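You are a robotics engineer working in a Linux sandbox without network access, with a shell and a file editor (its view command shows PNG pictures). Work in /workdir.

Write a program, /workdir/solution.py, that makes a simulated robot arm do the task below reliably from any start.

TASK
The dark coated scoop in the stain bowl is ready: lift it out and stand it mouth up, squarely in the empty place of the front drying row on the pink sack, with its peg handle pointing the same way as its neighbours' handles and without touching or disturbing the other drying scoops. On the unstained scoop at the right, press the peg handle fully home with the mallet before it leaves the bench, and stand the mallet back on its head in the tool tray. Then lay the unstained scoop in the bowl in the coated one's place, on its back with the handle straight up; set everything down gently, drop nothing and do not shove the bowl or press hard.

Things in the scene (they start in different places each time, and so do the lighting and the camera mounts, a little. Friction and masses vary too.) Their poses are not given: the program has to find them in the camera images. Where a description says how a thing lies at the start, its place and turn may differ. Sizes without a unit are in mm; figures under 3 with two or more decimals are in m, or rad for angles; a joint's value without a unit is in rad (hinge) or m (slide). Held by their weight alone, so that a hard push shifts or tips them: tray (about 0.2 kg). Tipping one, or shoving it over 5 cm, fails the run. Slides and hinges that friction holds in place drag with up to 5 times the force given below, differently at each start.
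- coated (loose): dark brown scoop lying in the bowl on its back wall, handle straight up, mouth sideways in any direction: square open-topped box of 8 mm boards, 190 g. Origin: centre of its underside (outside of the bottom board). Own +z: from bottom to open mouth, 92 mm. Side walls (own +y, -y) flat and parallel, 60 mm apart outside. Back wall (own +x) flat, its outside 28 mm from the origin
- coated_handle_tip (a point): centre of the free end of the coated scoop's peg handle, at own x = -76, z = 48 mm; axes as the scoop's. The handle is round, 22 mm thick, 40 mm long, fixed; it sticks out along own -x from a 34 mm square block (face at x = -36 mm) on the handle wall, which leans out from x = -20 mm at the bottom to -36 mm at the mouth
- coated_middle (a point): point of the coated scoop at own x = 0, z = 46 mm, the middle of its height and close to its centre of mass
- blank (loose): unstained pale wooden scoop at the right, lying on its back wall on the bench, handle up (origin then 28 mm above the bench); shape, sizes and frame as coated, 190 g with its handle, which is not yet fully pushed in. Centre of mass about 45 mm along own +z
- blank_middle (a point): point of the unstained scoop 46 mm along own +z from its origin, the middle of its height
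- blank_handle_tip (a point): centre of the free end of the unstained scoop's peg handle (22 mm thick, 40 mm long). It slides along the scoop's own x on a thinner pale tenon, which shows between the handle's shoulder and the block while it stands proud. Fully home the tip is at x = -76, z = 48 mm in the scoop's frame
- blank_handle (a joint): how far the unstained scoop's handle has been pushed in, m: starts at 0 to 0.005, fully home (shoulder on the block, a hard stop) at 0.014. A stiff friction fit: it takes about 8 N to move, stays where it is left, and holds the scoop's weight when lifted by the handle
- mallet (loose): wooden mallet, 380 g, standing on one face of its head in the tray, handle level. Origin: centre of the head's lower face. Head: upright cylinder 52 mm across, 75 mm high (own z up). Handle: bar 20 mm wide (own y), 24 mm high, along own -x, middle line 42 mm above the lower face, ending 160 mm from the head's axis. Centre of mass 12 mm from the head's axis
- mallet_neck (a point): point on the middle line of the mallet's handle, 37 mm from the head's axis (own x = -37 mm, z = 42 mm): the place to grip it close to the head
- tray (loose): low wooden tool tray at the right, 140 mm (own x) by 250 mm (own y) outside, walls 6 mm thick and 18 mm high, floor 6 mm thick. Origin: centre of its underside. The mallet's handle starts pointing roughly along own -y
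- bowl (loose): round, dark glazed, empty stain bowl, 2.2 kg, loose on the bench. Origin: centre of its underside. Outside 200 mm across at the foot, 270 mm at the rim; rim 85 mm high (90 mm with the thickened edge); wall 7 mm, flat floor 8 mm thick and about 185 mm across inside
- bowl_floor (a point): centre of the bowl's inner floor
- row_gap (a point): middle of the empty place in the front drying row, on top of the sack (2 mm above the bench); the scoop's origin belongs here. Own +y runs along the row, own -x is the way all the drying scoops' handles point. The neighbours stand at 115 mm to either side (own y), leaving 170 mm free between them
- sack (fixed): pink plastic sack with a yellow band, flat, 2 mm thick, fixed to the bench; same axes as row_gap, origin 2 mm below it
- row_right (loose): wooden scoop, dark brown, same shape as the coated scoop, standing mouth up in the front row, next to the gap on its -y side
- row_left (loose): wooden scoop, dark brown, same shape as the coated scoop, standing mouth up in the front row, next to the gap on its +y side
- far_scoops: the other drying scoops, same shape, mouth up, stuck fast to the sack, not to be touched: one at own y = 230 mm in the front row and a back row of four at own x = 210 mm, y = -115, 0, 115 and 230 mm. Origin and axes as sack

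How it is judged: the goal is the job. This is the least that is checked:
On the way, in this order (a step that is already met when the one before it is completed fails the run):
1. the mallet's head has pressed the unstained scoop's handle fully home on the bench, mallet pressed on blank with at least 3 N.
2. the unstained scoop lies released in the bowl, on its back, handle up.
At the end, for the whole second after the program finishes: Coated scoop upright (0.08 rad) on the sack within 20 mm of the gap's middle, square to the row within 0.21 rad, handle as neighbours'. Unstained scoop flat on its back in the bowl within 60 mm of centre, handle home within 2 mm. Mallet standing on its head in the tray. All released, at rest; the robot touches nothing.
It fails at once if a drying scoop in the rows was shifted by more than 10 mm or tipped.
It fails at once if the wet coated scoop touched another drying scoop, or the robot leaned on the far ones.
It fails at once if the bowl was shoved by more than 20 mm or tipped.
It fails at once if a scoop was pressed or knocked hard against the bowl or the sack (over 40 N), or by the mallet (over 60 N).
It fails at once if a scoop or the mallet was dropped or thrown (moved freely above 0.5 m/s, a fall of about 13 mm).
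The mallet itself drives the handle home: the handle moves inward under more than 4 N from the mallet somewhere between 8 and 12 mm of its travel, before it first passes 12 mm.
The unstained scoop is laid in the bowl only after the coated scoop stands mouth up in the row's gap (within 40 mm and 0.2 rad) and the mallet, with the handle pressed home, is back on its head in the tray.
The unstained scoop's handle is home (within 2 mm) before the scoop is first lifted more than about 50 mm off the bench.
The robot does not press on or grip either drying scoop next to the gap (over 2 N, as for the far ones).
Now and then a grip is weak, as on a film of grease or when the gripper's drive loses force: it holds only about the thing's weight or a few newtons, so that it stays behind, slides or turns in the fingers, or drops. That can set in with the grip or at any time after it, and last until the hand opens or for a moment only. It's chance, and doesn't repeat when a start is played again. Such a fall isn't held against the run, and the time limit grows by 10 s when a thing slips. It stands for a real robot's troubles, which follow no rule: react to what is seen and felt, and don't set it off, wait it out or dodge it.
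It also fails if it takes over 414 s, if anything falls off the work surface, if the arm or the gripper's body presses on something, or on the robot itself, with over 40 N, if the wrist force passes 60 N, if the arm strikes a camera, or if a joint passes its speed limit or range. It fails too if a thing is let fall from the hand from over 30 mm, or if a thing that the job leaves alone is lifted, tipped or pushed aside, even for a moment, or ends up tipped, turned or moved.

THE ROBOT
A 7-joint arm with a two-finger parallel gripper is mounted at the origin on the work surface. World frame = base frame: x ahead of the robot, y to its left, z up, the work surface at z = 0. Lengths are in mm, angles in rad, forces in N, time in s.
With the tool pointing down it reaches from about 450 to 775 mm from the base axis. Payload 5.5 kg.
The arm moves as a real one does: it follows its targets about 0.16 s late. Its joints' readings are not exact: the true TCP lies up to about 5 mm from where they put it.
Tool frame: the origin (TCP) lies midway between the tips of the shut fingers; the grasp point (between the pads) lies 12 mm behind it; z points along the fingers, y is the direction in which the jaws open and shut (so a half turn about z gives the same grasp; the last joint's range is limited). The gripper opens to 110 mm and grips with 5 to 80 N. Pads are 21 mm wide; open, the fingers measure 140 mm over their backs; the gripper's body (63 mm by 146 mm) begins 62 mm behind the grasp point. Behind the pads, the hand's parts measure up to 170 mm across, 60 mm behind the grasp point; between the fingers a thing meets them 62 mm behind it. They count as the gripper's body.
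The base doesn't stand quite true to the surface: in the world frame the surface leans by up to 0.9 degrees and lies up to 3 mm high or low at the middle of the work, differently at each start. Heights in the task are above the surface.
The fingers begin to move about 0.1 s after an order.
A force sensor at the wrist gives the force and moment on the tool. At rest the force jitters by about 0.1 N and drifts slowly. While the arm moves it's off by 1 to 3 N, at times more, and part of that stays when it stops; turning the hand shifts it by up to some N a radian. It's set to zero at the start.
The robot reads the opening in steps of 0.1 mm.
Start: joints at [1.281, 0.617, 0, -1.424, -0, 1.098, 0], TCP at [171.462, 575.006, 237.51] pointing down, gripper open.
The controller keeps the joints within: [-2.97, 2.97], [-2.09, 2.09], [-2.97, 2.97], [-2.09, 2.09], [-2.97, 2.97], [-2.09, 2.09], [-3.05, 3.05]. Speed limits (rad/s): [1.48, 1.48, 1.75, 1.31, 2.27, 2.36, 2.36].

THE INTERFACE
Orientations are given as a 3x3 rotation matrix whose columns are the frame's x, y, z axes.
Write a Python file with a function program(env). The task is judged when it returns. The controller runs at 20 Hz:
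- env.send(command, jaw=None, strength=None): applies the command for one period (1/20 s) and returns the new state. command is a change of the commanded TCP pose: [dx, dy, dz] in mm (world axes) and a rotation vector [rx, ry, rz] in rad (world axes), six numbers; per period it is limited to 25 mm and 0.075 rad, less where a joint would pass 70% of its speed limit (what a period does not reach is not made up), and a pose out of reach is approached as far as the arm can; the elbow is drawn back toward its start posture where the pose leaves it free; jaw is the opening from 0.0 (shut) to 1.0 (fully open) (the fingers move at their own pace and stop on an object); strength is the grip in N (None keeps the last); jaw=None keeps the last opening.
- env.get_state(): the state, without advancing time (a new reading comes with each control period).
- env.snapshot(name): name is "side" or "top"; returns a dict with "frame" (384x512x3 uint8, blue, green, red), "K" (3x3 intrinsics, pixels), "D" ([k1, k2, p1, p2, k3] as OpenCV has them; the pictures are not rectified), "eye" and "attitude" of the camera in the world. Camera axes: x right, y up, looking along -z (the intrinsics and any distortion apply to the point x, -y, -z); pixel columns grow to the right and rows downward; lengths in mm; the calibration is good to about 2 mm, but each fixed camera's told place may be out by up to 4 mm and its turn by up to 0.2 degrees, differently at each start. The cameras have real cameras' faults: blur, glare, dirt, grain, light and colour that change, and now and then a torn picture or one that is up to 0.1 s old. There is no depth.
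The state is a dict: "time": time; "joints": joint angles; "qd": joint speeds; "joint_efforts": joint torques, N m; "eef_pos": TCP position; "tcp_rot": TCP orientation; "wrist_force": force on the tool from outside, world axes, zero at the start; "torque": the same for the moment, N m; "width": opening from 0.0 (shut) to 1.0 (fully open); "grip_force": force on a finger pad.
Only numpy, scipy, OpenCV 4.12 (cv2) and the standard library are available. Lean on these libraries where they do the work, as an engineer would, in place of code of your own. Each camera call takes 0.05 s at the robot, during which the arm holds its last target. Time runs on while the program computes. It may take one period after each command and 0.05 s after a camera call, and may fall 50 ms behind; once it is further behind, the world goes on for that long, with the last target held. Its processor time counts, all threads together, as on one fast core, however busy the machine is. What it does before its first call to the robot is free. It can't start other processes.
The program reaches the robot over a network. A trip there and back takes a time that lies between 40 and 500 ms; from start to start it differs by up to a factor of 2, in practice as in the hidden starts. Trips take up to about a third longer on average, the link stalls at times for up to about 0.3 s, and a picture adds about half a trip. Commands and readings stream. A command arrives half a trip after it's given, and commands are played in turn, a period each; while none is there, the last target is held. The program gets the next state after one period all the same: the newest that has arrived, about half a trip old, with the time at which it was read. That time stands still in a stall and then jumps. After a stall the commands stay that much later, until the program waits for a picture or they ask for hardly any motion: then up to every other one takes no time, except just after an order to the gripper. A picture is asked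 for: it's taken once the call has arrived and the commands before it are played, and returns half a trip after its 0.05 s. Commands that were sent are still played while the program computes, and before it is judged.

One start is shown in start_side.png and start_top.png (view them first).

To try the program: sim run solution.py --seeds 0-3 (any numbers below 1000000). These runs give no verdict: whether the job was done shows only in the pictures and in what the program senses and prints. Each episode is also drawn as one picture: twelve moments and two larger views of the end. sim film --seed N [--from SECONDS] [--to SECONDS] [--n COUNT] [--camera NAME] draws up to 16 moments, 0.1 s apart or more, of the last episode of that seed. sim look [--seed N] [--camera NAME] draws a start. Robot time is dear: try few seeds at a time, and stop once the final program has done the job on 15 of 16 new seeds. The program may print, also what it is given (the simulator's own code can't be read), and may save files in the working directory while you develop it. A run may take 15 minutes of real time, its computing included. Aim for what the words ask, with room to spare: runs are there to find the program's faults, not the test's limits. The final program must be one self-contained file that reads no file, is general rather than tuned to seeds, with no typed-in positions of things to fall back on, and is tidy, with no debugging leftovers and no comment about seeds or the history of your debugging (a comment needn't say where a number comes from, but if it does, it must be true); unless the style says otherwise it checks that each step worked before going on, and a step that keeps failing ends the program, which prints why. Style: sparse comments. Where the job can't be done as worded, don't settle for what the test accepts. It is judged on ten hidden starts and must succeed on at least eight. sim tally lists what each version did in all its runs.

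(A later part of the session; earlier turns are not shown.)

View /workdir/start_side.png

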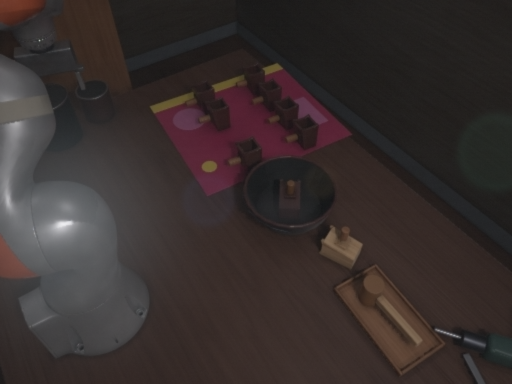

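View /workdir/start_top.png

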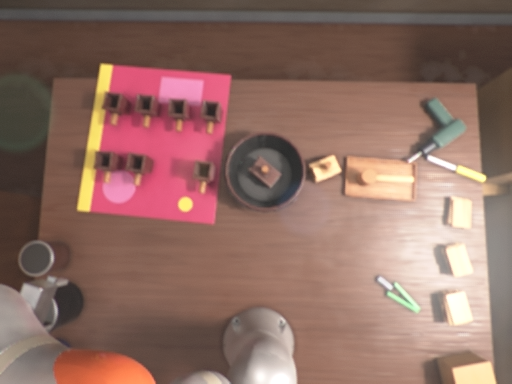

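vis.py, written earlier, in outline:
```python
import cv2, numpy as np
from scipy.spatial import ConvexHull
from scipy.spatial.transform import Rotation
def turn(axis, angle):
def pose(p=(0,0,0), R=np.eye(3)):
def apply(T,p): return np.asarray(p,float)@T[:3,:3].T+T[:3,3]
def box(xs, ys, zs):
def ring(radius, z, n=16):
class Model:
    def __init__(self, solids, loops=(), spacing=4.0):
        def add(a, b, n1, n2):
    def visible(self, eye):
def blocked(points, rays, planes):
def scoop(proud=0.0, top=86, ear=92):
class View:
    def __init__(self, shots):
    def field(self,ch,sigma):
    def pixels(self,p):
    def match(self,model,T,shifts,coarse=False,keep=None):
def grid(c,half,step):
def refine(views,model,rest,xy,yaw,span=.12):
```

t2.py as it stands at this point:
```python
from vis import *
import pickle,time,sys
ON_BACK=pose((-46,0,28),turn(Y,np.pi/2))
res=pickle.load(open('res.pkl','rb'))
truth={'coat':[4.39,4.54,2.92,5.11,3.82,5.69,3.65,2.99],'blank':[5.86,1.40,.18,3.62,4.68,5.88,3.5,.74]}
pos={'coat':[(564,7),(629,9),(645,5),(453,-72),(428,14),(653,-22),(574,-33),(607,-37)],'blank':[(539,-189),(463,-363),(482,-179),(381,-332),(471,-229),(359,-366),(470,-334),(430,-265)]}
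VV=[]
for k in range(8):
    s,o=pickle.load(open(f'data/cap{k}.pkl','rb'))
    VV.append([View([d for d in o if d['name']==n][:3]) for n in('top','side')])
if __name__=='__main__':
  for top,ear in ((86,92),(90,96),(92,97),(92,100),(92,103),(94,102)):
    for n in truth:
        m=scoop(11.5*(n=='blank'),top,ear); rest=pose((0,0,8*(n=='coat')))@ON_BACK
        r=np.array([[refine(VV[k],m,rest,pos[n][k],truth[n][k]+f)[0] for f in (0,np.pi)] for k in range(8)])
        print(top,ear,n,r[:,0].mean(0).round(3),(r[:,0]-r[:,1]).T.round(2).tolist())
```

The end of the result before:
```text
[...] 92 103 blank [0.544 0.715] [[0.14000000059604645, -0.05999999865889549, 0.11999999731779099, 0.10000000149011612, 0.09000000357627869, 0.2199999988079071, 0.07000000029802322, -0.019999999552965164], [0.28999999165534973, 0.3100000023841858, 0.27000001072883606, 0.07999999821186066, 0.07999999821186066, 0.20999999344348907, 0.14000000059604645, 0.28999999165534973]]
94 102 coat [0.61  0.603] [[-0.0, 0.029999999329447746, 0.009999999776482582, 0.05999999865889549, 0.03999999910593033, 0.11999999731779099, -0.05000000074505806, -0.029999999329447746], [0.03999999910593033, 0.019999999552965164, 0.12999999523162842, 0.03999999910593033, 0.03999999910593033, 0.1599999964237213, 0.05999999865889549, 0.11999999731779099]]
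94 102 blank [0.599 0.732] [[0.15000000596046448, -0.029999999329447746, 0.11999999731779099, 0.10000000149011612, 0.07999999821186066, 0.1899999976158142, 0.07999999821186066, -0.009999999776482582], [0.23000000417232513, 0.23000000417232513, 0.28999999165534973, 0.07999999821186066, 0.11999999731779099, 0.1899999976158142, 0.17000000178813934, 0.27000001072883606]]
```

```bash
cd /workdir; cat > reg.py <<'E'
from vis import *
from scipy.optimize import minimize
def faces_of(corners):
    hull=ConvexHull(corners); out=[]
    for eq in np.unique(hull.equations.round(4),axis=0):
        on=corners[np.abs(corners@eq[:3]+eq[3])<0.05]; d=on-on.mean(0)
        out.append((on[np.argsort(np.arctan2(d@np.cross(eq[:3],d[0]),d@d[0]))],eq))
    return out
def scoop_faces(proud=0,top=91,ear=97):
    body = np.r_[box((-20, 28), (-30, 30), [0]), box((-36, 28), (-30, 30), [top])]
    ears = [box(xs, ys, (top, ear)) for xs in ((-36, -28), (20, 28)) for ys in ((-30, -22), (22, 30))]
    block = box((-36, -26), (-17, 17), (31, 65))
    peg = np.r_[ring(11, -36 - proud, 12), ring(11, -76 - proud, 12)][:, [2, 0, 1]] + (0, 0, 48)
    mouth = np.array([(-27, -22, top), (20, -22, top), (20, 22, top), (-27, 22, top)], float)
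    F=[]
    def lab(n): k=np.abs(n).argmax(); return 1+2*k+(n[k]>0)
    # (polygon, plane, label, plane that parts it from the body)
    F+=[(p,e,lab(e[:3]),np.array([0,0,0,1.]),0) for p,e in faces_of(body)]
    F+=[(mouth,np.array([0,0,1,-top]),7,np.array([0,0,0,1.]),1)]
    for s in ears: F+=[(p,e,lab(e[:3]),np.array([0,0,1,-top]),2) for p,e in faces_of(s)]
    F+=[(p,e,lab(e[:3]),np.array([-1,0,-.174,-20]),3) for p,e in faces_of(block)]
    F+=[(p,e,8+(abs(e[0])>.9),np.array([-1,0,0,-30]),4) for p,e in faces_of(peg)]
    return F
SS=4
def cover(v,F,T,c,half,blur):
    eye=np.r_[apply(np.linalg.inv(T),v.eye),1]
    im=np.zeros((2*half*SS,)*2,np.uint8)
    for p,e,l,_,_ in sorted((f for f in F if f[1]@eye>0),key=lambda f:f[4]*np.sign(f[3]@eye)):
        u=(v.pixels(apply(T,p))-(c-half)+.5)*SS-.5
        cv2.fillConvexPoly(im,np.round(u*16).astype(np.int32),int(l),shift=4)
    ls=np.flatnonzero(np.bincount(im.ravel()))
    A=np.array([cv2.GaussianBlur(cv2.resize((im==l).view(np.uint8)*255,(2*half,)*2,interpolation=cv2.INTER_AREA).astype(np.float32)/255,(0,0),blur) for l in ls])
    return ls,A
def misfit(v,F,T,c,half,blur,show=False):
    ls,A=cover(v,F,T,c,half,blur)
    I=v.tone[c[1]-half:c[1]+half,c[0]-half:c[0]+half]
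    w=A[0]**8+1e-6
    B=cv2.GaussianBlur(I*w[...,None],(0,0),2.0)/cv2.GaussianBlur(w,(0,0),2.0)[...,None]
    Y_=(I-A[0][...,None]*B).reshape(-1,3); M=A[1:].reshape(len(A)-1,-1)
    col=np.linalg.solve(M@M.T+1e-2*np.eye(len(M)),M@Y_)
    r=Y_-M.T@col
    if show: return I,I-r.reshape(I.shape)
    return np.sqrt((r*r).sum(1)+0.02**2).sum()-0.02*len(r)
def tone(v):
    s=np.sqrt(np.maximum(v.image,0)/v.image.mean()+.05); b,g,r=cv2.split(s)
    v.tone=cv2.merge([(b+g+r)/3,1.5*(r-g),1.0*(g-b)])
def polish(v,F,rest,xy,yaw,c,blur):
    f=lambda x:misfit(v,F,pose((xy[0]+x[0],xy[1]+x[1],0),turn(Z,yaw+x[2]/50))@rest,c,32,blur)
    r=minimize(f,np.zeros(3),method='Nelder-Mead',options=dict(initial_simplex=np.r_[[[0,0,0]],2*np.eye(3)],xatol=.3,fatol=1,maxfev=60))
    return r.fun,np.array([xy[0]+r.x[0],xy[1]+r.x[1],yaw+r.x[2]/50])
if __name__=='__main__':
  from t2 import *
  ims=[]
  for n in truth:
    m=scoop(11.5*(n=='blank'),91,96); F=scoop_faces(11.5*(n=='blank')); rest=pose((0,0,8*(n=='coat')))@ON_BACK
    for k in range(8):
        V=VV[k]; [tone(v) for v in V]; t=time.time(); o=[];row=[]
        for f in (0,np.pi):
            s,a,xy=refine(V,m,rest,pos[n][k],truth[n][k]+f)
            cs=[v.pixels(np.r_[pos[n][k],50]).round().astype(int) for v in V]
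            o.append([polish(v,F,rest,p,a,c,b) for v,p,c,b in zip(V,xy,cs,(1.1,.6))])
            x=o[-1][1][1]
            I,J=misfit(V[1],F,pose((x[0],x[1],0),turn(Z,x[2]))@rest,cs[1],32,.6,True)
            row+=[I,J] if f==0 else [J]
        ims.append(np.hstack(row))
        print(n,k,round(time.time()-t,2),[f"{o[0][i][0]:.0f}/{o[1][i][0]:.0f} {o[1][i][0]/o[0][i][0]:.2f}" for i in (0,1)],o[0][0][1].round(2),(o[0][1][1]-o[0][0][1]).round(2))
  im=np.vstack([np.hstack(ims[i:i+2]) for i in range(0,16,2)])
  l,a,b=cv2.split(im); g=l-(a/1.5-b)/3; im=cv2.merge([g-b,g,g+a/1.5])
  cv2.imwrite('z.png',cv2.resize(np.clip(im*140,0,255).astype(np.uint8),None,fx=3,fy=3,interpolation=cv2.INTER_CUBIC))
E
OMP_NUM_THREADS=1 python3 reg.py
```

View /workdir/z.png

```text
coat 0 0.49 ['49/49 1.00', '120/154 1.28'] [563.38   6.86   4.35] [-2.64 -0.77  0.02]
coat 1 0.47 ['34/37 1.06', '81/107 1.32'] [627.72  11.55   4.54] [-0.25 -9.   -0.02]
coat 2 0.55 ['166/171 1.03', '110/139 1.26'] [645.18   5.68   2.94] [ 5.88  1.9  -0.01]
coat 3 0.46 ['95/95 1.00', '198/231 1.17'] [452.87 -70.82   5.08] [ 1.4  -1.03  0.03]
coat 4 0.3 ['82/86 1.04', '200/214 1.07'] [430.41  16.4    3.83] [-0.24 -2.66  0.03]
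coat 5 0.31 ['63/64 1.01', '114/146 1.28'] [649.13 -21.31   5.69] [2.2  0.82 0.  ]
coat 6 0.42 ['160/162 1.01', '96/106 1.11'] [575.19 -31.43   3.68] [2.01 4.66 0.01]
coat 7 0.56 ['97/104 1.07', '135/176 1.30'] [604.23 -36.24   2.99] [ 0.13  2.44 -0.02]
blank 0 0.52 ['71/72 1.02', '101/131 1.30'] [ 541.37 -191.66    5.86] [-4.65 -0.59 -0.01]
blank 1 0.48 ['36/38 1.06', '93/152 1.64'] [ 463.76 -367.24    1.39] [-1.13 -7.4   0.01]
blank 2 0.49 ['104/103 0.99', '75/122 1.63'] [ 4.8366e+02 -1.7968e+02  1.5000e-01] [ 2.58 -0.6   0.  ]
blank 3 0.51 ['46/47 1.02', '128/206 1.62'] [ 382.52 -330.98    3.59] [0.   0.16 0.01]
blank 4 0.58 ['40/41 1.03', '116/185 1.60'] [ 475.12 -223.37    4.66] [ 0.5  -3.67  0.01]
blank 5 0.52 ['28/33 1.17', '57/71 1.24'] [ 362.43 -367.45    5.87] [-0.23 -1.39 -0.01]
blank 6 0.5 ['94/97 1.03', '83/110 1.33'] [ 467.02 -334.77    3.53] [ 0.42  5.05 -0.01]
blank 7 0.58 ['61/64 1.05', '71/101 1.43'] [ 429.08 -267.7     0.75] [-3.04  2.76  0.01]
```

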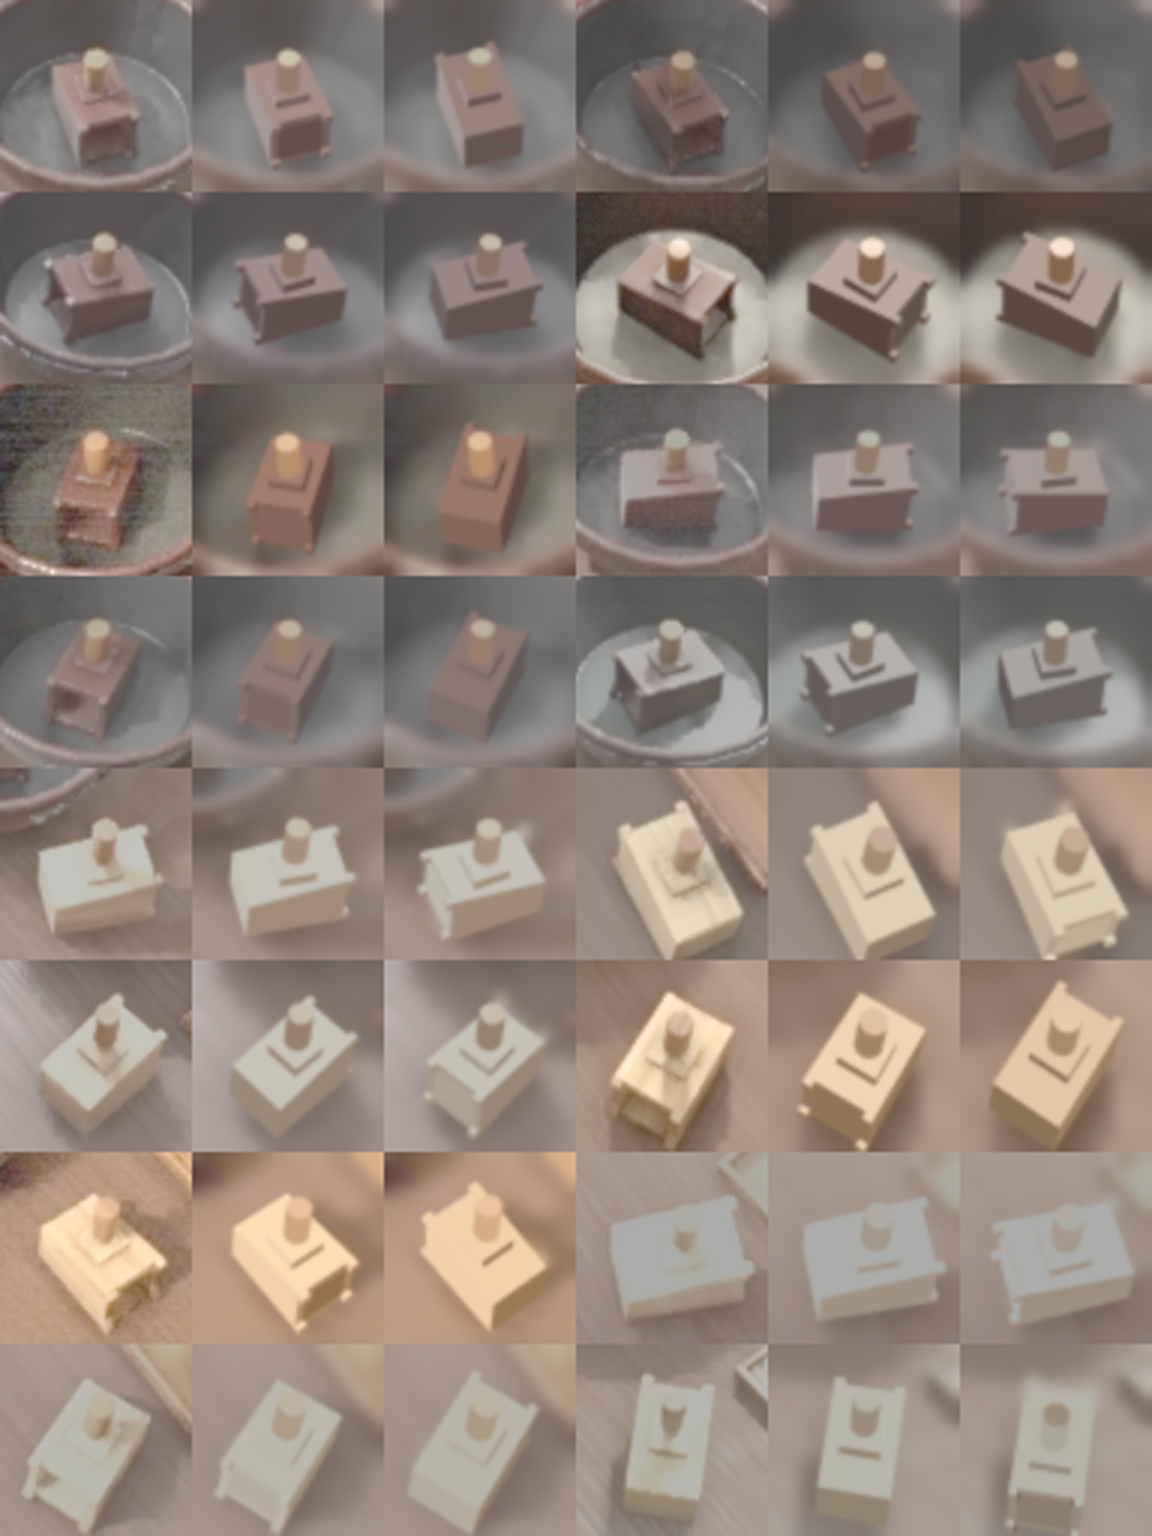

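```bash
cd /workdir; cat > t3.py <<'E'
from reg import *
from t2 import *
SLOTS=np.array([(0,-115),(0,115),(0,230),(210,-115),(210,0),(210,115),(210,230)],float)
m=scoop(0,91,96);F=scoop_faces()
for k in range(8):
    V=VV[k];t=time.time();[tone(v) for v in V]
    g=grid((600,0),(350,800),10); u=V[0].pixels(g).astype(np.float32)
    c=cv2.remap(cv2.GaussianBlur(V[0].image,(0,0),2),u[...,0],u[...,1],1)
    pink=(np.minimum(c[...,2],c[...,0])-c[...,1]>.08*c[...,2])&(c[...,2]>1.25*c[...,1])
    c=np.median(g[pink],0)
    g=grid(c,300,5); rest=pose((0,0,2))
    S=[]
    for a in np.arange(24)*np.pi/12:
        s=[v.match(m,pose(R=turn(Z,a))@rest,g.reshape(-1,3),True).reshape(g.shape[:2]) for v in V]
        S.append(s[0]+cv2.dilate(s[1],np.ones((3,3),np.uint8)))
    best=[]
    for a in np.radians(np.arange(0,360,1.5)):
        s=S[round(a*12/np.pi)%24]
        tot=sum(cv2.warpAffine(s,np.array([[1,0,-d[1]],[0,1,-d[0]]]),s.shape[::-1]) for d in SLOTS@turn(Z,a)[:2,:2].T/5)
        best.append((tot.max()/7,a,g.reshape(-1,3)[tot.argmax()]))
    s,a,p=max(best,key=lambda b:b[0])
    print(k,pink.sum(),c,round(s,2),round(max(b[0] for b in best if np.cos(b[1]-a)<.9),2),round(a,3),p,round(time.time()-t,1))
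    for sl in SLOTS:
        q=p[:2]+turn(Z,a)[:2,:2]@sl
        sc,b,xy=refine(V,m,rest,q,a)
        print('    ',np.round(sc,2),round(b-a,2),(xy[0][:2]-q).round(1),(xy[1][:2]-q).round(1))
E
OMP_NUM_THREADS=1 python3 t3.py
```

```text
0 1656 [690. 360.   0.] 0.66 0.4 6.126 [580. 325.   0.] 1.4
     [0.44 0.46] 0.01 [3. 4.] [-1.  3.]
     [0.34 0.56] -0.06 [0.5 5.5] [-2.5  6.5]
     [0.38 0.29] -0.02 [-2. -2.] [-6. -1.]
     [0.48 0.63] -0.06 [0.5 4. ] [-3.5  3.5]
     [0.43 0.51] 0.01 [-2.5  4.5] [-6.  5.]
     [0.5  0.44] -0.02 [0.5 6. ] [-1.5  5.5]
     [0.39 0.32] -0.1 [-1.   5.5] [-6.  3.]
1 1949 [650. 440.   0.] 0.7 0.46 0.131 [565. 365.   0.] 1.2
     [0.55 0.63] -0.02 [3.  5.5] [ 2.5 -2. ]
     [0.5  0.58] -0.01 [4.  3.5] [ 3.5 -3.5]
     [0.46 0.41] 0.02 [4.  2.5] [ 2.5 -8. ]
     [0.53 0.63] -0.06 [1.  5.5] [ 0.  -3.5]
     [0.51 0.53] 0.02 [-1.5  4. ] [-2.5 -4.5]
     [0.56 0.52] -0.04 [2.  4.5] [ 2.5 -4. ]
     [0.48 0.35] -0.05 [3. 5.] [ 0.5 -6.5]
2 1343 [700. 330.   0.] 0.57 0.38 6.126 [560. 335.   0.] 1.2
     [0.38 0.62] -0.01 [ 2. -5.] [ 6.  -1.5]
     [0.38 0.64] -0.01 [-8. -3.] [-1.  4.]
     [0.38 0.43] 0.06 [-10.5 -11. ] [-4.5  0.5]
     [0.41 0.44] -0.04 [2.5 1. ] [8.5 4.5]
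     [0.35 0.56] 0.01 [-3.  0.] [3.5 7. ]
     [0.39 0.5 ] 0.0 [-3.   2.5] [5. 9.]
     [0.32 0.4 ] -0.06 [-10.   3.] [-1.  8.]
3 1440 [530. 260.   0.] 0.68 0.42 0.026 [485. 235.   0.] 1.2
     [0.55 0.45] -0.03 [1. 3.] [0.5 2. ]
     [0.46 0.62] 0.01 [6.5 0.5] [5.5 1. ]
     [0.41 0.41] 0.05 [4.5 0. ] [ 3.5 -3. ]
     [0.42 0.6 ] -0.06 [3.  2.5] [4.5 5.5]
     [0.44 0.51] 0.04 [1. 1.] [3. 5.]
     [0.42 0.48] -0.01 [5.5 2. ] [7.  5.5]
     [0.4  0.37] -0.06 [3.5 2. ] [4.  1.5]
4 1785 [680. 390.   0.] 0.66 0.46 6.126 [595. 340.   0.] 1.1
     [0.55 0.53] 0.0 [5.5 1. ] [ 3.5 -0.5]
     [0.55 0.48] 0.01 [1. 1.] [-1.5  0. ]
     [0.56 0.29] 0.04 [-6.5 -2. ] [-9.5 -4. ]
     [0.54 0.56] -0.01 [4.  6.5] [2.5 5. ]
     [0.54 0.5 ] 0.06 [-2.5  6.5] [-3.  5.]
     [0.58 0.43] -0.02 [-2.  6.] [-4.  3.]
     [0.51 0.29] -0.06 [-7.5  5.5] [-11.    1.5]
5 1394 [730. 410.   0.] 0.55 0.39 6.231 [590. 360.   0.] 1.1
     [0.43 0.56] -0.09 [-5.  -1.5] [-4.5  3.5]
     [0.33 0.58] -0.1 [0.  1.5] [ 0. 10.]
     [0.4  0.32] -0.05 [ 4. -7.] [3.5 6.5]
     [0.49 0.64] -0.07 [-4.  -4.5] [-0.5  2. ]
     [0.38 0.48] 0.0 [-4. -4.] [-0.5  4. ]
     [0.44 0.5 ] -0.08 [ 3. -4.] [6. 6.]
     [0.35 0.3 ] -0.15 [ 2.5 -5. ] [6. 5.]
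6 1937 [670. 380.   0.] 0.61 0.38 6.257 [575. 330.   0.] 1.1
     [0.38 0.65] -0.05 [-1.5  1. ] [1.5 8. ]
     [0.4  0.59] 0.03 [-0.5 -1. ] [4.  8.5]
     [0.4  0.32] 0.05 [ 0.  -0.5] [3. 7.]
     [0.38 0.62] -0.06 [-5.5 -1.5] [-1.5  3.5]
     [0.33 0.52] -0.01 [-5.5 -2. ] [-2.5  4. ]
     [0.35 0.43] -0.06 [-1.5 -1.5] [2.5 4. ]
     [0.33 0.34] -0.11 [-1.5 -3. ] [1.5 3. ]
7 1641 [640. 450.   0.] 0.68 0.45 6.205 [575. 365.   0.] 1.3
     [0.51 0.59] 0.02 [ 0.5 -1.5] [0.5 7.5]
     [0.46 0.6 ] -0.02 [ 4.  -0.5] [ 5.5 11. ]
     [0.47 0.35] 0.05 [ 2. -1.] [1.5 8. ]
     [0.46 0.59] -0.03 [ 0.5 -2.5] [3.  6.5]
     [0.49 0.45] 0.03 [-1. -2.] [1.5 9. ]
     [0.48 0.39] -0.03 [ 5. -1.] [ 8. 11.]
     [0.46 0.32] -0.07 [3. 1.] [ 4.5 11. ]
```

```bash
cd /workdir; cat > exp1.py <<'E'
import pickle, numpy as np
from scipy.spatial.transform import Rotation as Rot
def program(env):
    s=env.get_state(); log=[]; C={'p':s['eef_pos'].copy(),'R':s['tcp_rot'].copy()}; shots=[]
    def step(p,R,tag,**k):
        s=env.send(np.r_[p-C['p'],Rot.from_matrix(R@C['R'].T).as_rotvec()],**k); C['p']=p;C['R']=R
        log.append((tag,p,R,s)); return s
    def hold(n,tag,**k):
        for i in range(n): s=step(C['p'],C['R'],tag,**k)
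        return s
    def move(p,R,T,tag):
        p0,R0=C['p'],C['R']; w=Rot.from_matrix(R@R0.T).as_rotvec(); n=int(T*20)
        for i in range(1,n+1):
            u=i/n;u=u*u*(3-2*u); step(p0+(np.array(p)-p0)*u,Rot.from_rotvec(w*u).as_matrix()@R0,tag)
        s=hold(25,tag+'h'); print(tag,(s['eef_pos']-C['p']).round(2),Rot.from_matrix(s['tcp_rot']@R.T).as_rotvec().round(4),s['joints'].round(3),s['wrist_force'].round(2),s['torque'].round(3))
    D=np.diag([-1.,1,-1]); rx=lambda a:Rot.from_rotvec([a,0,0]).as_matrix(); rz=lambda a:Rot.from_rotvec([0,0,a]).as_matrix()
    move([500,300,240],rz(.5)@D,3,'a')
    move([550,0,220],D,3,'b')
    move([550,0,220],rx(.8)@rz(1.57)@D,3,'c')
    shots+= [env.snapshot('side'),env.snapshot('top')]
    hold(40,'c2'); print(log[-1][3]['joints'].round(3))
    move([550,0,220],rx(-.8)@rz(1.57)@D,4,'d')
    shots+= [env.snapshot('side'),env.snapshot('top')]
    move([400,-200,220],D,3,'e')
    hold(30,'close',jaw=0.,strength=40)
    move([400,-200,12],D,3,'f')
    f0=log[-1][3]['wrist_force'][2]
    for i in range(300):
        s=step(C['p']-[0,0,.08],D,'touch')
        if s['wrist_force'][2]-f0>8: break
    hold(20,'touchh')
    shots+= [env.snapshot('side'),env.snapshot('top')]
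    move([400,-200,60],D,2,'g')
    hold(30,'open',jaw=1.)
    shots+= [env.snapshot('side'),env.snapshot('top')]
    pickle.dump((log,shots),open('/workdir/exp1.pkl','wb'))
E
sim run exp1.py --seeds 0-0; python3 - <<'E'
import pickle,numpy as np,cv2
log,shots=pickle.load(open('/workdir/exp1.pkl','rb'))
T=[l for l in log if l[0].startswith('touch')]
for t,p,R,s in T[:30:5]+T[-50::2]: print(t,s['time'],p[2].round(2),s['eef_pos'].round(2),s['wrist_force'].round(2))
for t,p,R,s in [l for l in log if l[0] in('close',)][::2]: print(t,s['time'],round(s['width']*110,1),s['grip_force'])
for t,p,R,s in [l for l in log if l[0] in('b','bh','f','fh')][::5]: print(t,s['time'],(s['eef_pos']-p).round(1),s['wrist_force'].round(2),s['torque'].round(3))
cv2.imwrite('z.png',np.vstack([np.hstack([s['frame'] for s in shots[i::2]]) for i in (0,1)]))
E
```

View /workdir/z.png

```text
seed 0: stopped at 41.08 s: the force at the wrist passed 60 N (41.08 s)
  peaks (forces smoothed over 0.04 s; joint_speed as a share of its limit): {'wrist_N': 60.85, 'joint_speed': 0.5}
  printed:
    a [-0. -0. -0.] [-0.  0.  0.] [ 0.627  0.582 -0.126 -1.48   0.078  1.084 -0.016] [ 1.23 -0.83 -0.1 ] [-0.015 -0.05   0.013]
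    b [-0.   -0.01 -0.  ] [-0.  0. -0.] [ 0.083  0.538 -0.114 -1.61   0.07   0.997 -0.053] [ 2.06 -1.86  0.01] [-0.048 -0.071  0.016]
    c [-0.   -0.01 -0.  ] [-0.  0. -0.] [-0.682  0.784  0.492 -1.539  0.46   1.172 -2.091] [-0.71 -0.37  1.74] [-1.025 -0.004  0.018]
    [-0.643  0.771  0.431 -1.539  0.504  1.187 -2.121]
    d [-0. -0. -0.] [-0.  0.  0.] [ 0.549  0.746 -0.288 -1.539 -0.599  1.225 -0.952] [-0.6  -0.73 -1.68] [ 1.09   0.039 -0.025]
    e [-0.   -0.01 -0.  ] [-0.  0.  0.] [-0.189  0.349 -0.329 -1.923  0.143  0.892 -0.589] [ 1.95 -2.12 -0.1 ] [-0.061 -0.066  0.019]
    f [ 0. -0.  0.] [-0.  0.  0.] [-0.4    0.765 -0.077 -1.975  0.136  0.406 -0.581] [ 2.   -1.96  0.03] [-0.062 -0.06   0.012]
seed 0 drawn, picture: /workdir/pics/film_9_0.png
1 run
Traceback (most recent call last):
  File "<stdin>", line 2, in <module>
FileNotFoundError: [Errno 2] No such file or directory: '/workdir/exp1.pkl'
```

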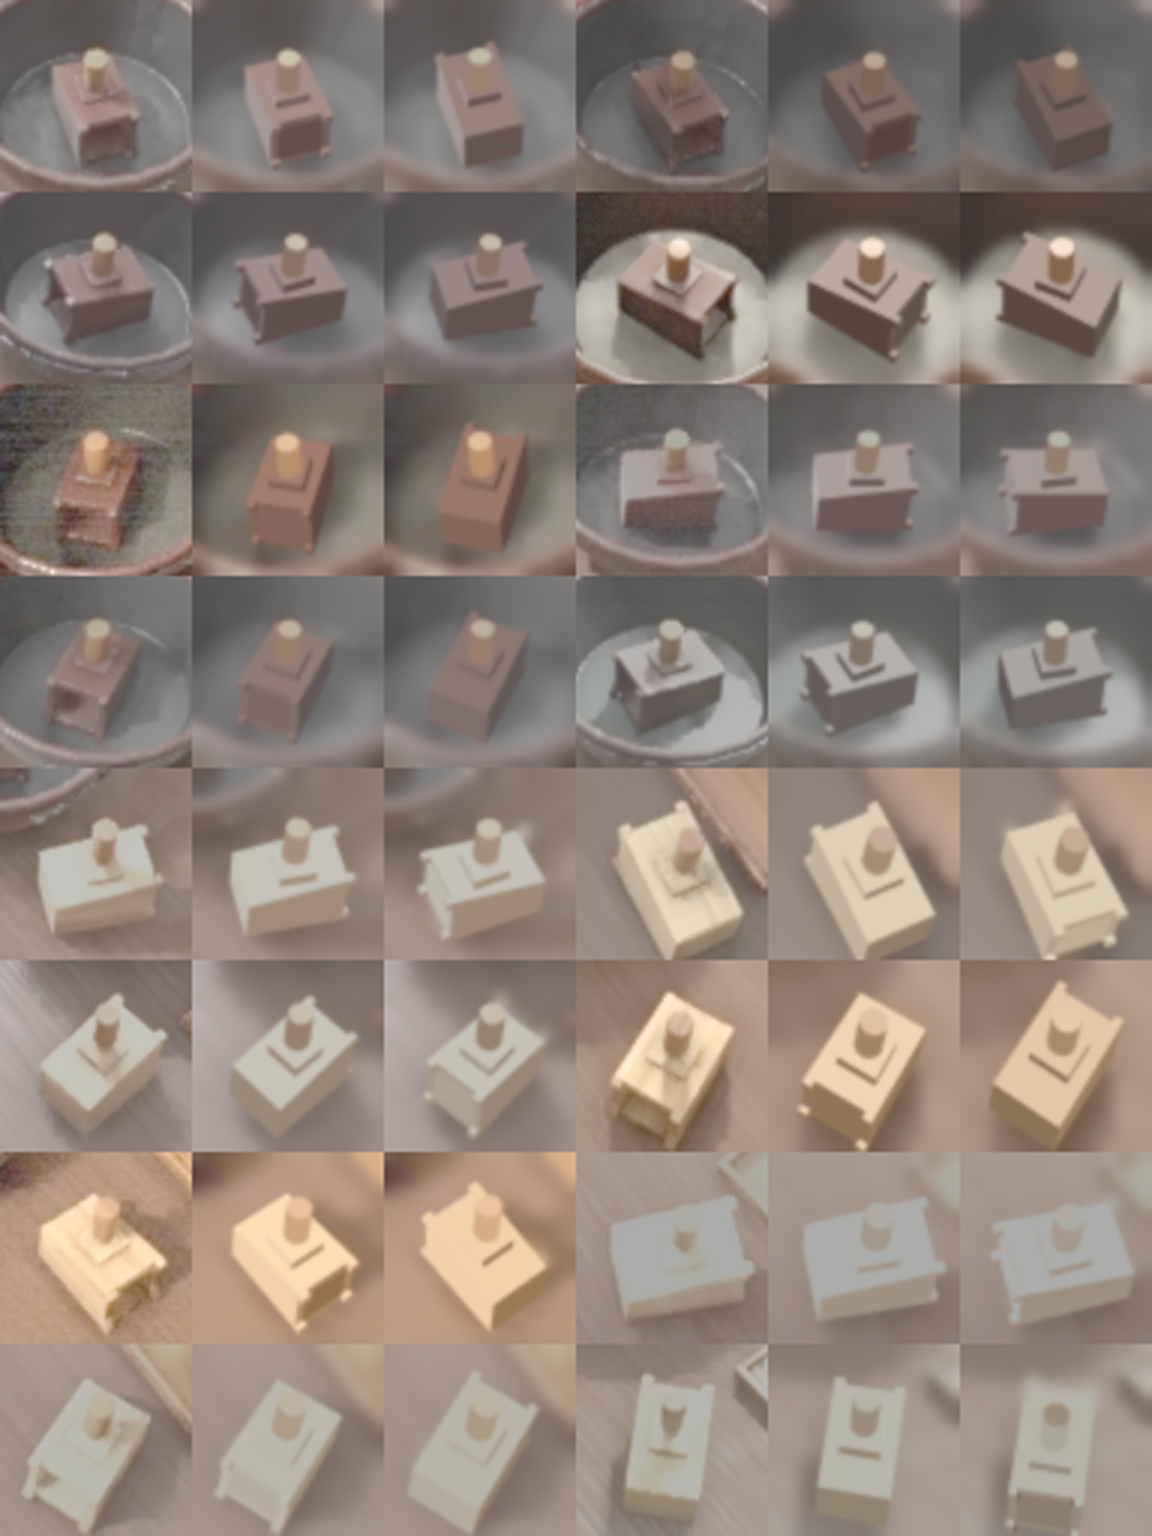

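```bash
cd /workdir; python3 - <<'E'
s=open('exp1.py').read()
a=s.index("    move([500,300,240]"); 
s=s[:a]+'''    try:
        move([500,300,240],rz(.5)@D,2.5,'a')
        move([550,0,170],rx(.8)@rz(1.57)@D,4,'c')
        shots+= [env.snapshot('side'),env.snapshot('top')]
        move([430,-200,200],D,3,'e')
        hold(30,'close',jaw=0.,strength=40)
        move([430,-200,5],D,2,'f')
        f0=log[-1][3]['wrist_force'][2]
        for i in range(500):
            s=step(C['p']-[0,0,.02],D,'touch')
            if s['wrist_force'][2]-f0>3: break
        hold(30,'touchh')
        move([430,-200,60],D,1,'g')
        hold(30,'open',jaw=1.)
        shots+= [env.snapshot('side'),env.snapshot('top')]
    finally:
        pickle.dump((log,shots),open('/workdir/exp1.pkl','wb'))
'''
open('exp1.py','w').write(s)
E
sim run exp1.py --seeds 0-0; python3 - <<'E'
import pickle,numpy as np,cv2
log,shots=pickle.load(open('/workdir/exp1.pkl','rb'))
T=[l for l in log if l[0].startswith('touch')]
for t,p,R,s in T[:60:10]+T[-56::2]: print(t,s['time'],p[2].round(2),s['eef_pos'].round(2),s['wrist_force'].round(2))
for t,p,R,s in [l for l in log if l[0] in('close',)][::2]: print(t,s['time'],round(s['width']*110,1),s['grip_force'])
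for t,p,R,s in [l for l in log if l[0] in('e','eh','f','fh')][::5]: print(t,s['time'],(s['eef_pos']-p).round(1),s['wrist_force'].round(2),s['torque'].round(3))
cv2.imwrite('z.png',cv2.resize(np.vstack([np.hstack([s['frame'] for s in shots[i::2]]) for i in (0,1)]),None,fx=1.8,fy=1.8,interpolation=2))
E
```

View /workdir/z.png

```text
seed 0: ran (38.9 s)
  peaks (forces smoothed over 0.04 s; joint_speed as a share of its limit): {'wrist_N': 13.97, 'joint_speed': 0.43}
  printed:
    a [-0. -0. -0.] [-0.  0.  0.] [ 0.634  0.583 -0.137 -1.48   0.085  1.084 -0.021] [ 1.59 -0.86 -0.09] [-0.021 -0.044  0.01 ]
    c [-0. -0. -0.] [-0. -0. -0.] [-0.633  0.851  0.415 -1.548  0.5    1.116 -2.176] [-0.86 -0.45  2.01] [-1.028e+00 -1.000e-03  1.000e-02]
    e [ 0. -0. -0.] [-0.  0.  0.] [-0.294  0.423 -0.175 -1.861  0.094  0.865 -0.515] [ 1.87 -1.8   0.02] [-0.06  -0.059  0.028]
    f [-0. -0. -0.] [0. 0. 0.] [-0.408  0.808 -0.034 -1.893  0.057  0.441 -0.483] [ 1.82 -2.    0.02] [-0.065 -0.055  0.026]
    g [-0. -0. -0.] [0. 0. 0.] [-4.340e-01  6.860e-01 -1.000e-03 -1.908e+00  1.000e-03  5.480e-01
     -4.370e-01] [ 1.99 -2.18 -0.03] [-0.061 -0.067  0.027]
seed 0 drawn, picture: /workdir/pics/film_10_0.png
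1 run
touch 19.2833 4.98 [ 430.   -200.01    5.  ] [ 1.78 -2.08 -0.01]
touch 19.7917 4.78 [ 430. -200.    5.] [ 1.84 -2.    0.02]
touch 20.2 4.58 [ 430.   -200.      4.86] [ 2.02 -2.11  0.1 ]
touch 20.775 4.38 [ 430.   -200.      4.62] [ 1.96 -2.08 -0.  ]
touch 21.3167 4.18 [ 430.   -200.01    4.42] [ 1.94 -1.89 -0.14]
touch 21.7583 3.98 [ 430.   -200.      4.23] [ 1.96 -1.88  0.09]
touch 29.4417 0.88 [ 430.   -200.      1.15] [ 1.87 -2.09  0.02]
touch 29.5417 0.84 [ 430.   -200.      1.11] [ 1.89 -2.01  0.06]
touch 29.7583 0.8 [ 430.   -200.      1.05] [ 1.96 -1.97  0.2 ]
touch 29.825 0.76 [ 430.   -200.      1.03] [ 1.97 -2.    0.13]
touch 29.925 0.72 [ 430.   -200.      0.98] [ 1.98 -2.03  0.04]
touch 29.9833 0.68 [ 430.   -200.      0.95] [ 2.12 -1.96  0.23]
touch 30.0833 0.64 [ 430.   -200.01    0.91] [ 2.   -2.11  0.06]
touch 30.15 0.6 [ 430.   -200.      0.88] [ 1.86 -2.18  0.15]
touch 30.325 0.56 [ 430.   -200.      0.81] [ 1.91 -2.1   0.03]
touch 30.425 0.52 [ 430.   -200.      0.77] [ 2.02 -1.97  0.07]
touch 30.5583 0.48 [ 430.   -200.01    0.72] [ 1.88 -2.12  0.11]
touch 30.6583 0.44 [ 430.   -200.      0.68] [ 2.07 -2.15  0.81]
touch 30.7583 0.4 [ 430.   -200.      0.65] [ 1.56 -1.88  2.89]
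touchh 30.8333 0.38 [ 430.01 -200.      0.64] [ 1.4  -1.72  4.16]
touchh 30.8583 0.38 [ 430.01 -200.01    0.63] [ 1.22 -1.72  4.58]
touchh 30.9583 0.38 [ 430.01 -200.01    0.62] [ 0.83 -1.71  6.53]
touchh 31.1333 0.38 [ 430.01 -200.01    0.59] [ 0.13 -1.39  9.66]
touchh 31.2583 0.38 [ 430.01 -200.01    0.57] [-0.44 -1.1  12.82]
touchh 31.3583 0.38 [ 430.01 -200.01    0.57] [-0.55 -1.01 13.69]
touchh 31.3917 0.38 [ 430.01 -200.01    0.57] [-0.64 -1.01 13.81]
touchh 31.4917 0.38 [ 430.01 -200.01    0.57] [-0.63 -0.99 13.84]
touchh 31.6417 0.38 [ 430.02 -200.01    0.57] [-0.67 -1.   13.65]
touchh 31.7417 0.38 [ 430.01 -200.01    0.57] [-0.63 -0.96 13.81]
touchh 31.8167 0.38 [ 430.02 -200.01    0.57] [-0.54 -0.98 13.87]
touchh 31.8167 0.38 [ 430.02 -200.01    0.57] [-0.54 -0.98 13.87]
touchh 32.0583 0.38 [ 430.01 -200.01    0.57] [-0.69 -0.96 13.96]
touchh 32.1 0.38 [ 430.01 -200.01    0.57] [-0.59 -1.02 13.72]
touchh 32.2 0.38 [ 430.01 -200.01    0.57] [-0.57 -1.   13.86]
close 14.5417 110.0 0.0
close 14.65 110.0 0.0
close 14.75 110.0 0.0
close 14.85 110.0 0.0
close 14.95 110.0 0.0
close 15.0417 110.0 0.0
close 15.1417 105.2 0.0
close 15.25 68.1 0.0
close 15.3583 23.5 0.0
close 15.4583 2.9 0.0
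close 15.5583 0.4 0.0
close 15.6583 0.4 0.0
close 15.725 0.4 0.0
close 15.825 0.4 0.0
close 15.9167 0.4 0.0
e 10.3083 [ 0.1  0.2 -0. ] [-0.92 -0.54  1.91] [-1.035  0.004  0.033]
e 10.5583 [ 3.4  5.6 -0.8] [-1.02 -0.38  2.1 ] [-1.016  0.002  0.025]
e 10.8 [10.6 17.6 -2.7] [-0.82 -0.41  1.88] [-1.029 -0.004  0.012]
e 11.0333 [19.6 32.7 -4.9] [-0.32 -0.38  1.73] [-1.015 -0.004 -0.003]
e 11.3 [27.2 45.3 -6.8] [-0.47 -0.35  1.76] [-0.991  0.028  0.007]
e 11.4833 [36.3 60.4 -9.1] [-0.22 -0.13  0.95] [-0.957  0.067  0.005]
e 11.8083 [36.9 61.5 -9.3] [-0.18 -0.48  1.64] [-0.856  0.145 -0.009]
e 12.0417 [ 39.2  65.3 -10. ] [ 0.28 -0.38  1.  ] [-0.762  0.182 -0.007]
e 12.3083 [37.4 62.3 -9.6] [ 1.07 -0.46  1.11] [-0.633  0.199 -0.001]
e 12.55 [34.8 58.2 -9. ] [ 1.1  -0.02  1.4 ] [-0.492  0.184 -0.005]
e 12.7083 [34.8 58.2 -9. ] [ 1.24 -1.38  1.  ] [-0.408  0.167 -0.006]
e 13.0583 [21.9 36.6 -5.7] [ 1.84 -1.2   0.66] [-0.239  0.088  0.004]
eh 13.3083 [12.6 21.  -3.3] [ 1.94 -1.76 -0.02] [-0.154  0.036  0.015]
eh 13.5333 [ 5.3  8.9 -1.4] [ 1.83 -1.29 -0.35] [-0.102 -0.022  0.018]
eh 13.7667 [ 1.   1.7 -0.3] [ 1.92 -2.14  0.25] [-0.073 -0.056  0.016]
eh 13.9583 [ 0.1  0.2 -0. ] [ 1.49 -1.9   0.35] [-0.056 -0.057  0.02 ]
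eh 14.3167 [ 0. -0. -0.] [ 1.75 -1.77  0.14] [-0.055 -0.059  0.02 ]
f 16.0167 [ 0.  -0.   0.4] [ 1.82 -1.86  0.02] [-0.045 -0.058  0.025]
f 16.3083 [ 0.  -0.  11.8] [ 1.77 -2.04  0.06] [-0.056 -0.061  0.015]
f 16.525 [-0.  -0.  36.1] [ 1.79 -1.78  0.1 ] [-0.056 -0.053  0.028]
f 16.725 [ 0.  -0.  67.5] [ 1.88 -1.66  0.33] [-0.065 -0.056  0.024]
f 17.0167 [ 0.1 -0.  88.2] [ 1.83 -2.11  0.83] [-0.063 -0.06   0.016]
f 17.275 [ 0.1 -0.1 96.3] [ 2.31 -2.25  0.48] [-0.066 -0.071  0.032]
f 17.5417 [ 0.2 -0.1 90.1] [ 2.03 -1.53 -0.37] [-0.051 -0.063  0.018]
f 17.8083 [ 0.1 -0.1 71.3] [ 1.97 -2.3   0.03] [-0.067 -0.058  0.033]
fh 18.0083 [ 0.1 -0.1 49.6] [ 1.73 -1.82 -0.37] [-0.064 -0.071  0.019]
fh 18.2833 [ 0.  -0.  19.2] [ 2.45 -2.22 -0.51] [-0.063 -0.063  0.021]
fh 18.5583 [-0.1  0.   2.4] [ 1.5  -2.08 -0.03] [-0.058 -0.047  0.021]
fh 18.8 [-0.   0.   0.1] [ 1.81 -1.98 -0.24] [-0.064 -0.062  0.012]
fh 19.0583 [ 0. -0.  0.] [ 1.8  -2.12  0.09] [-0.069 -0.07   0.022]
```

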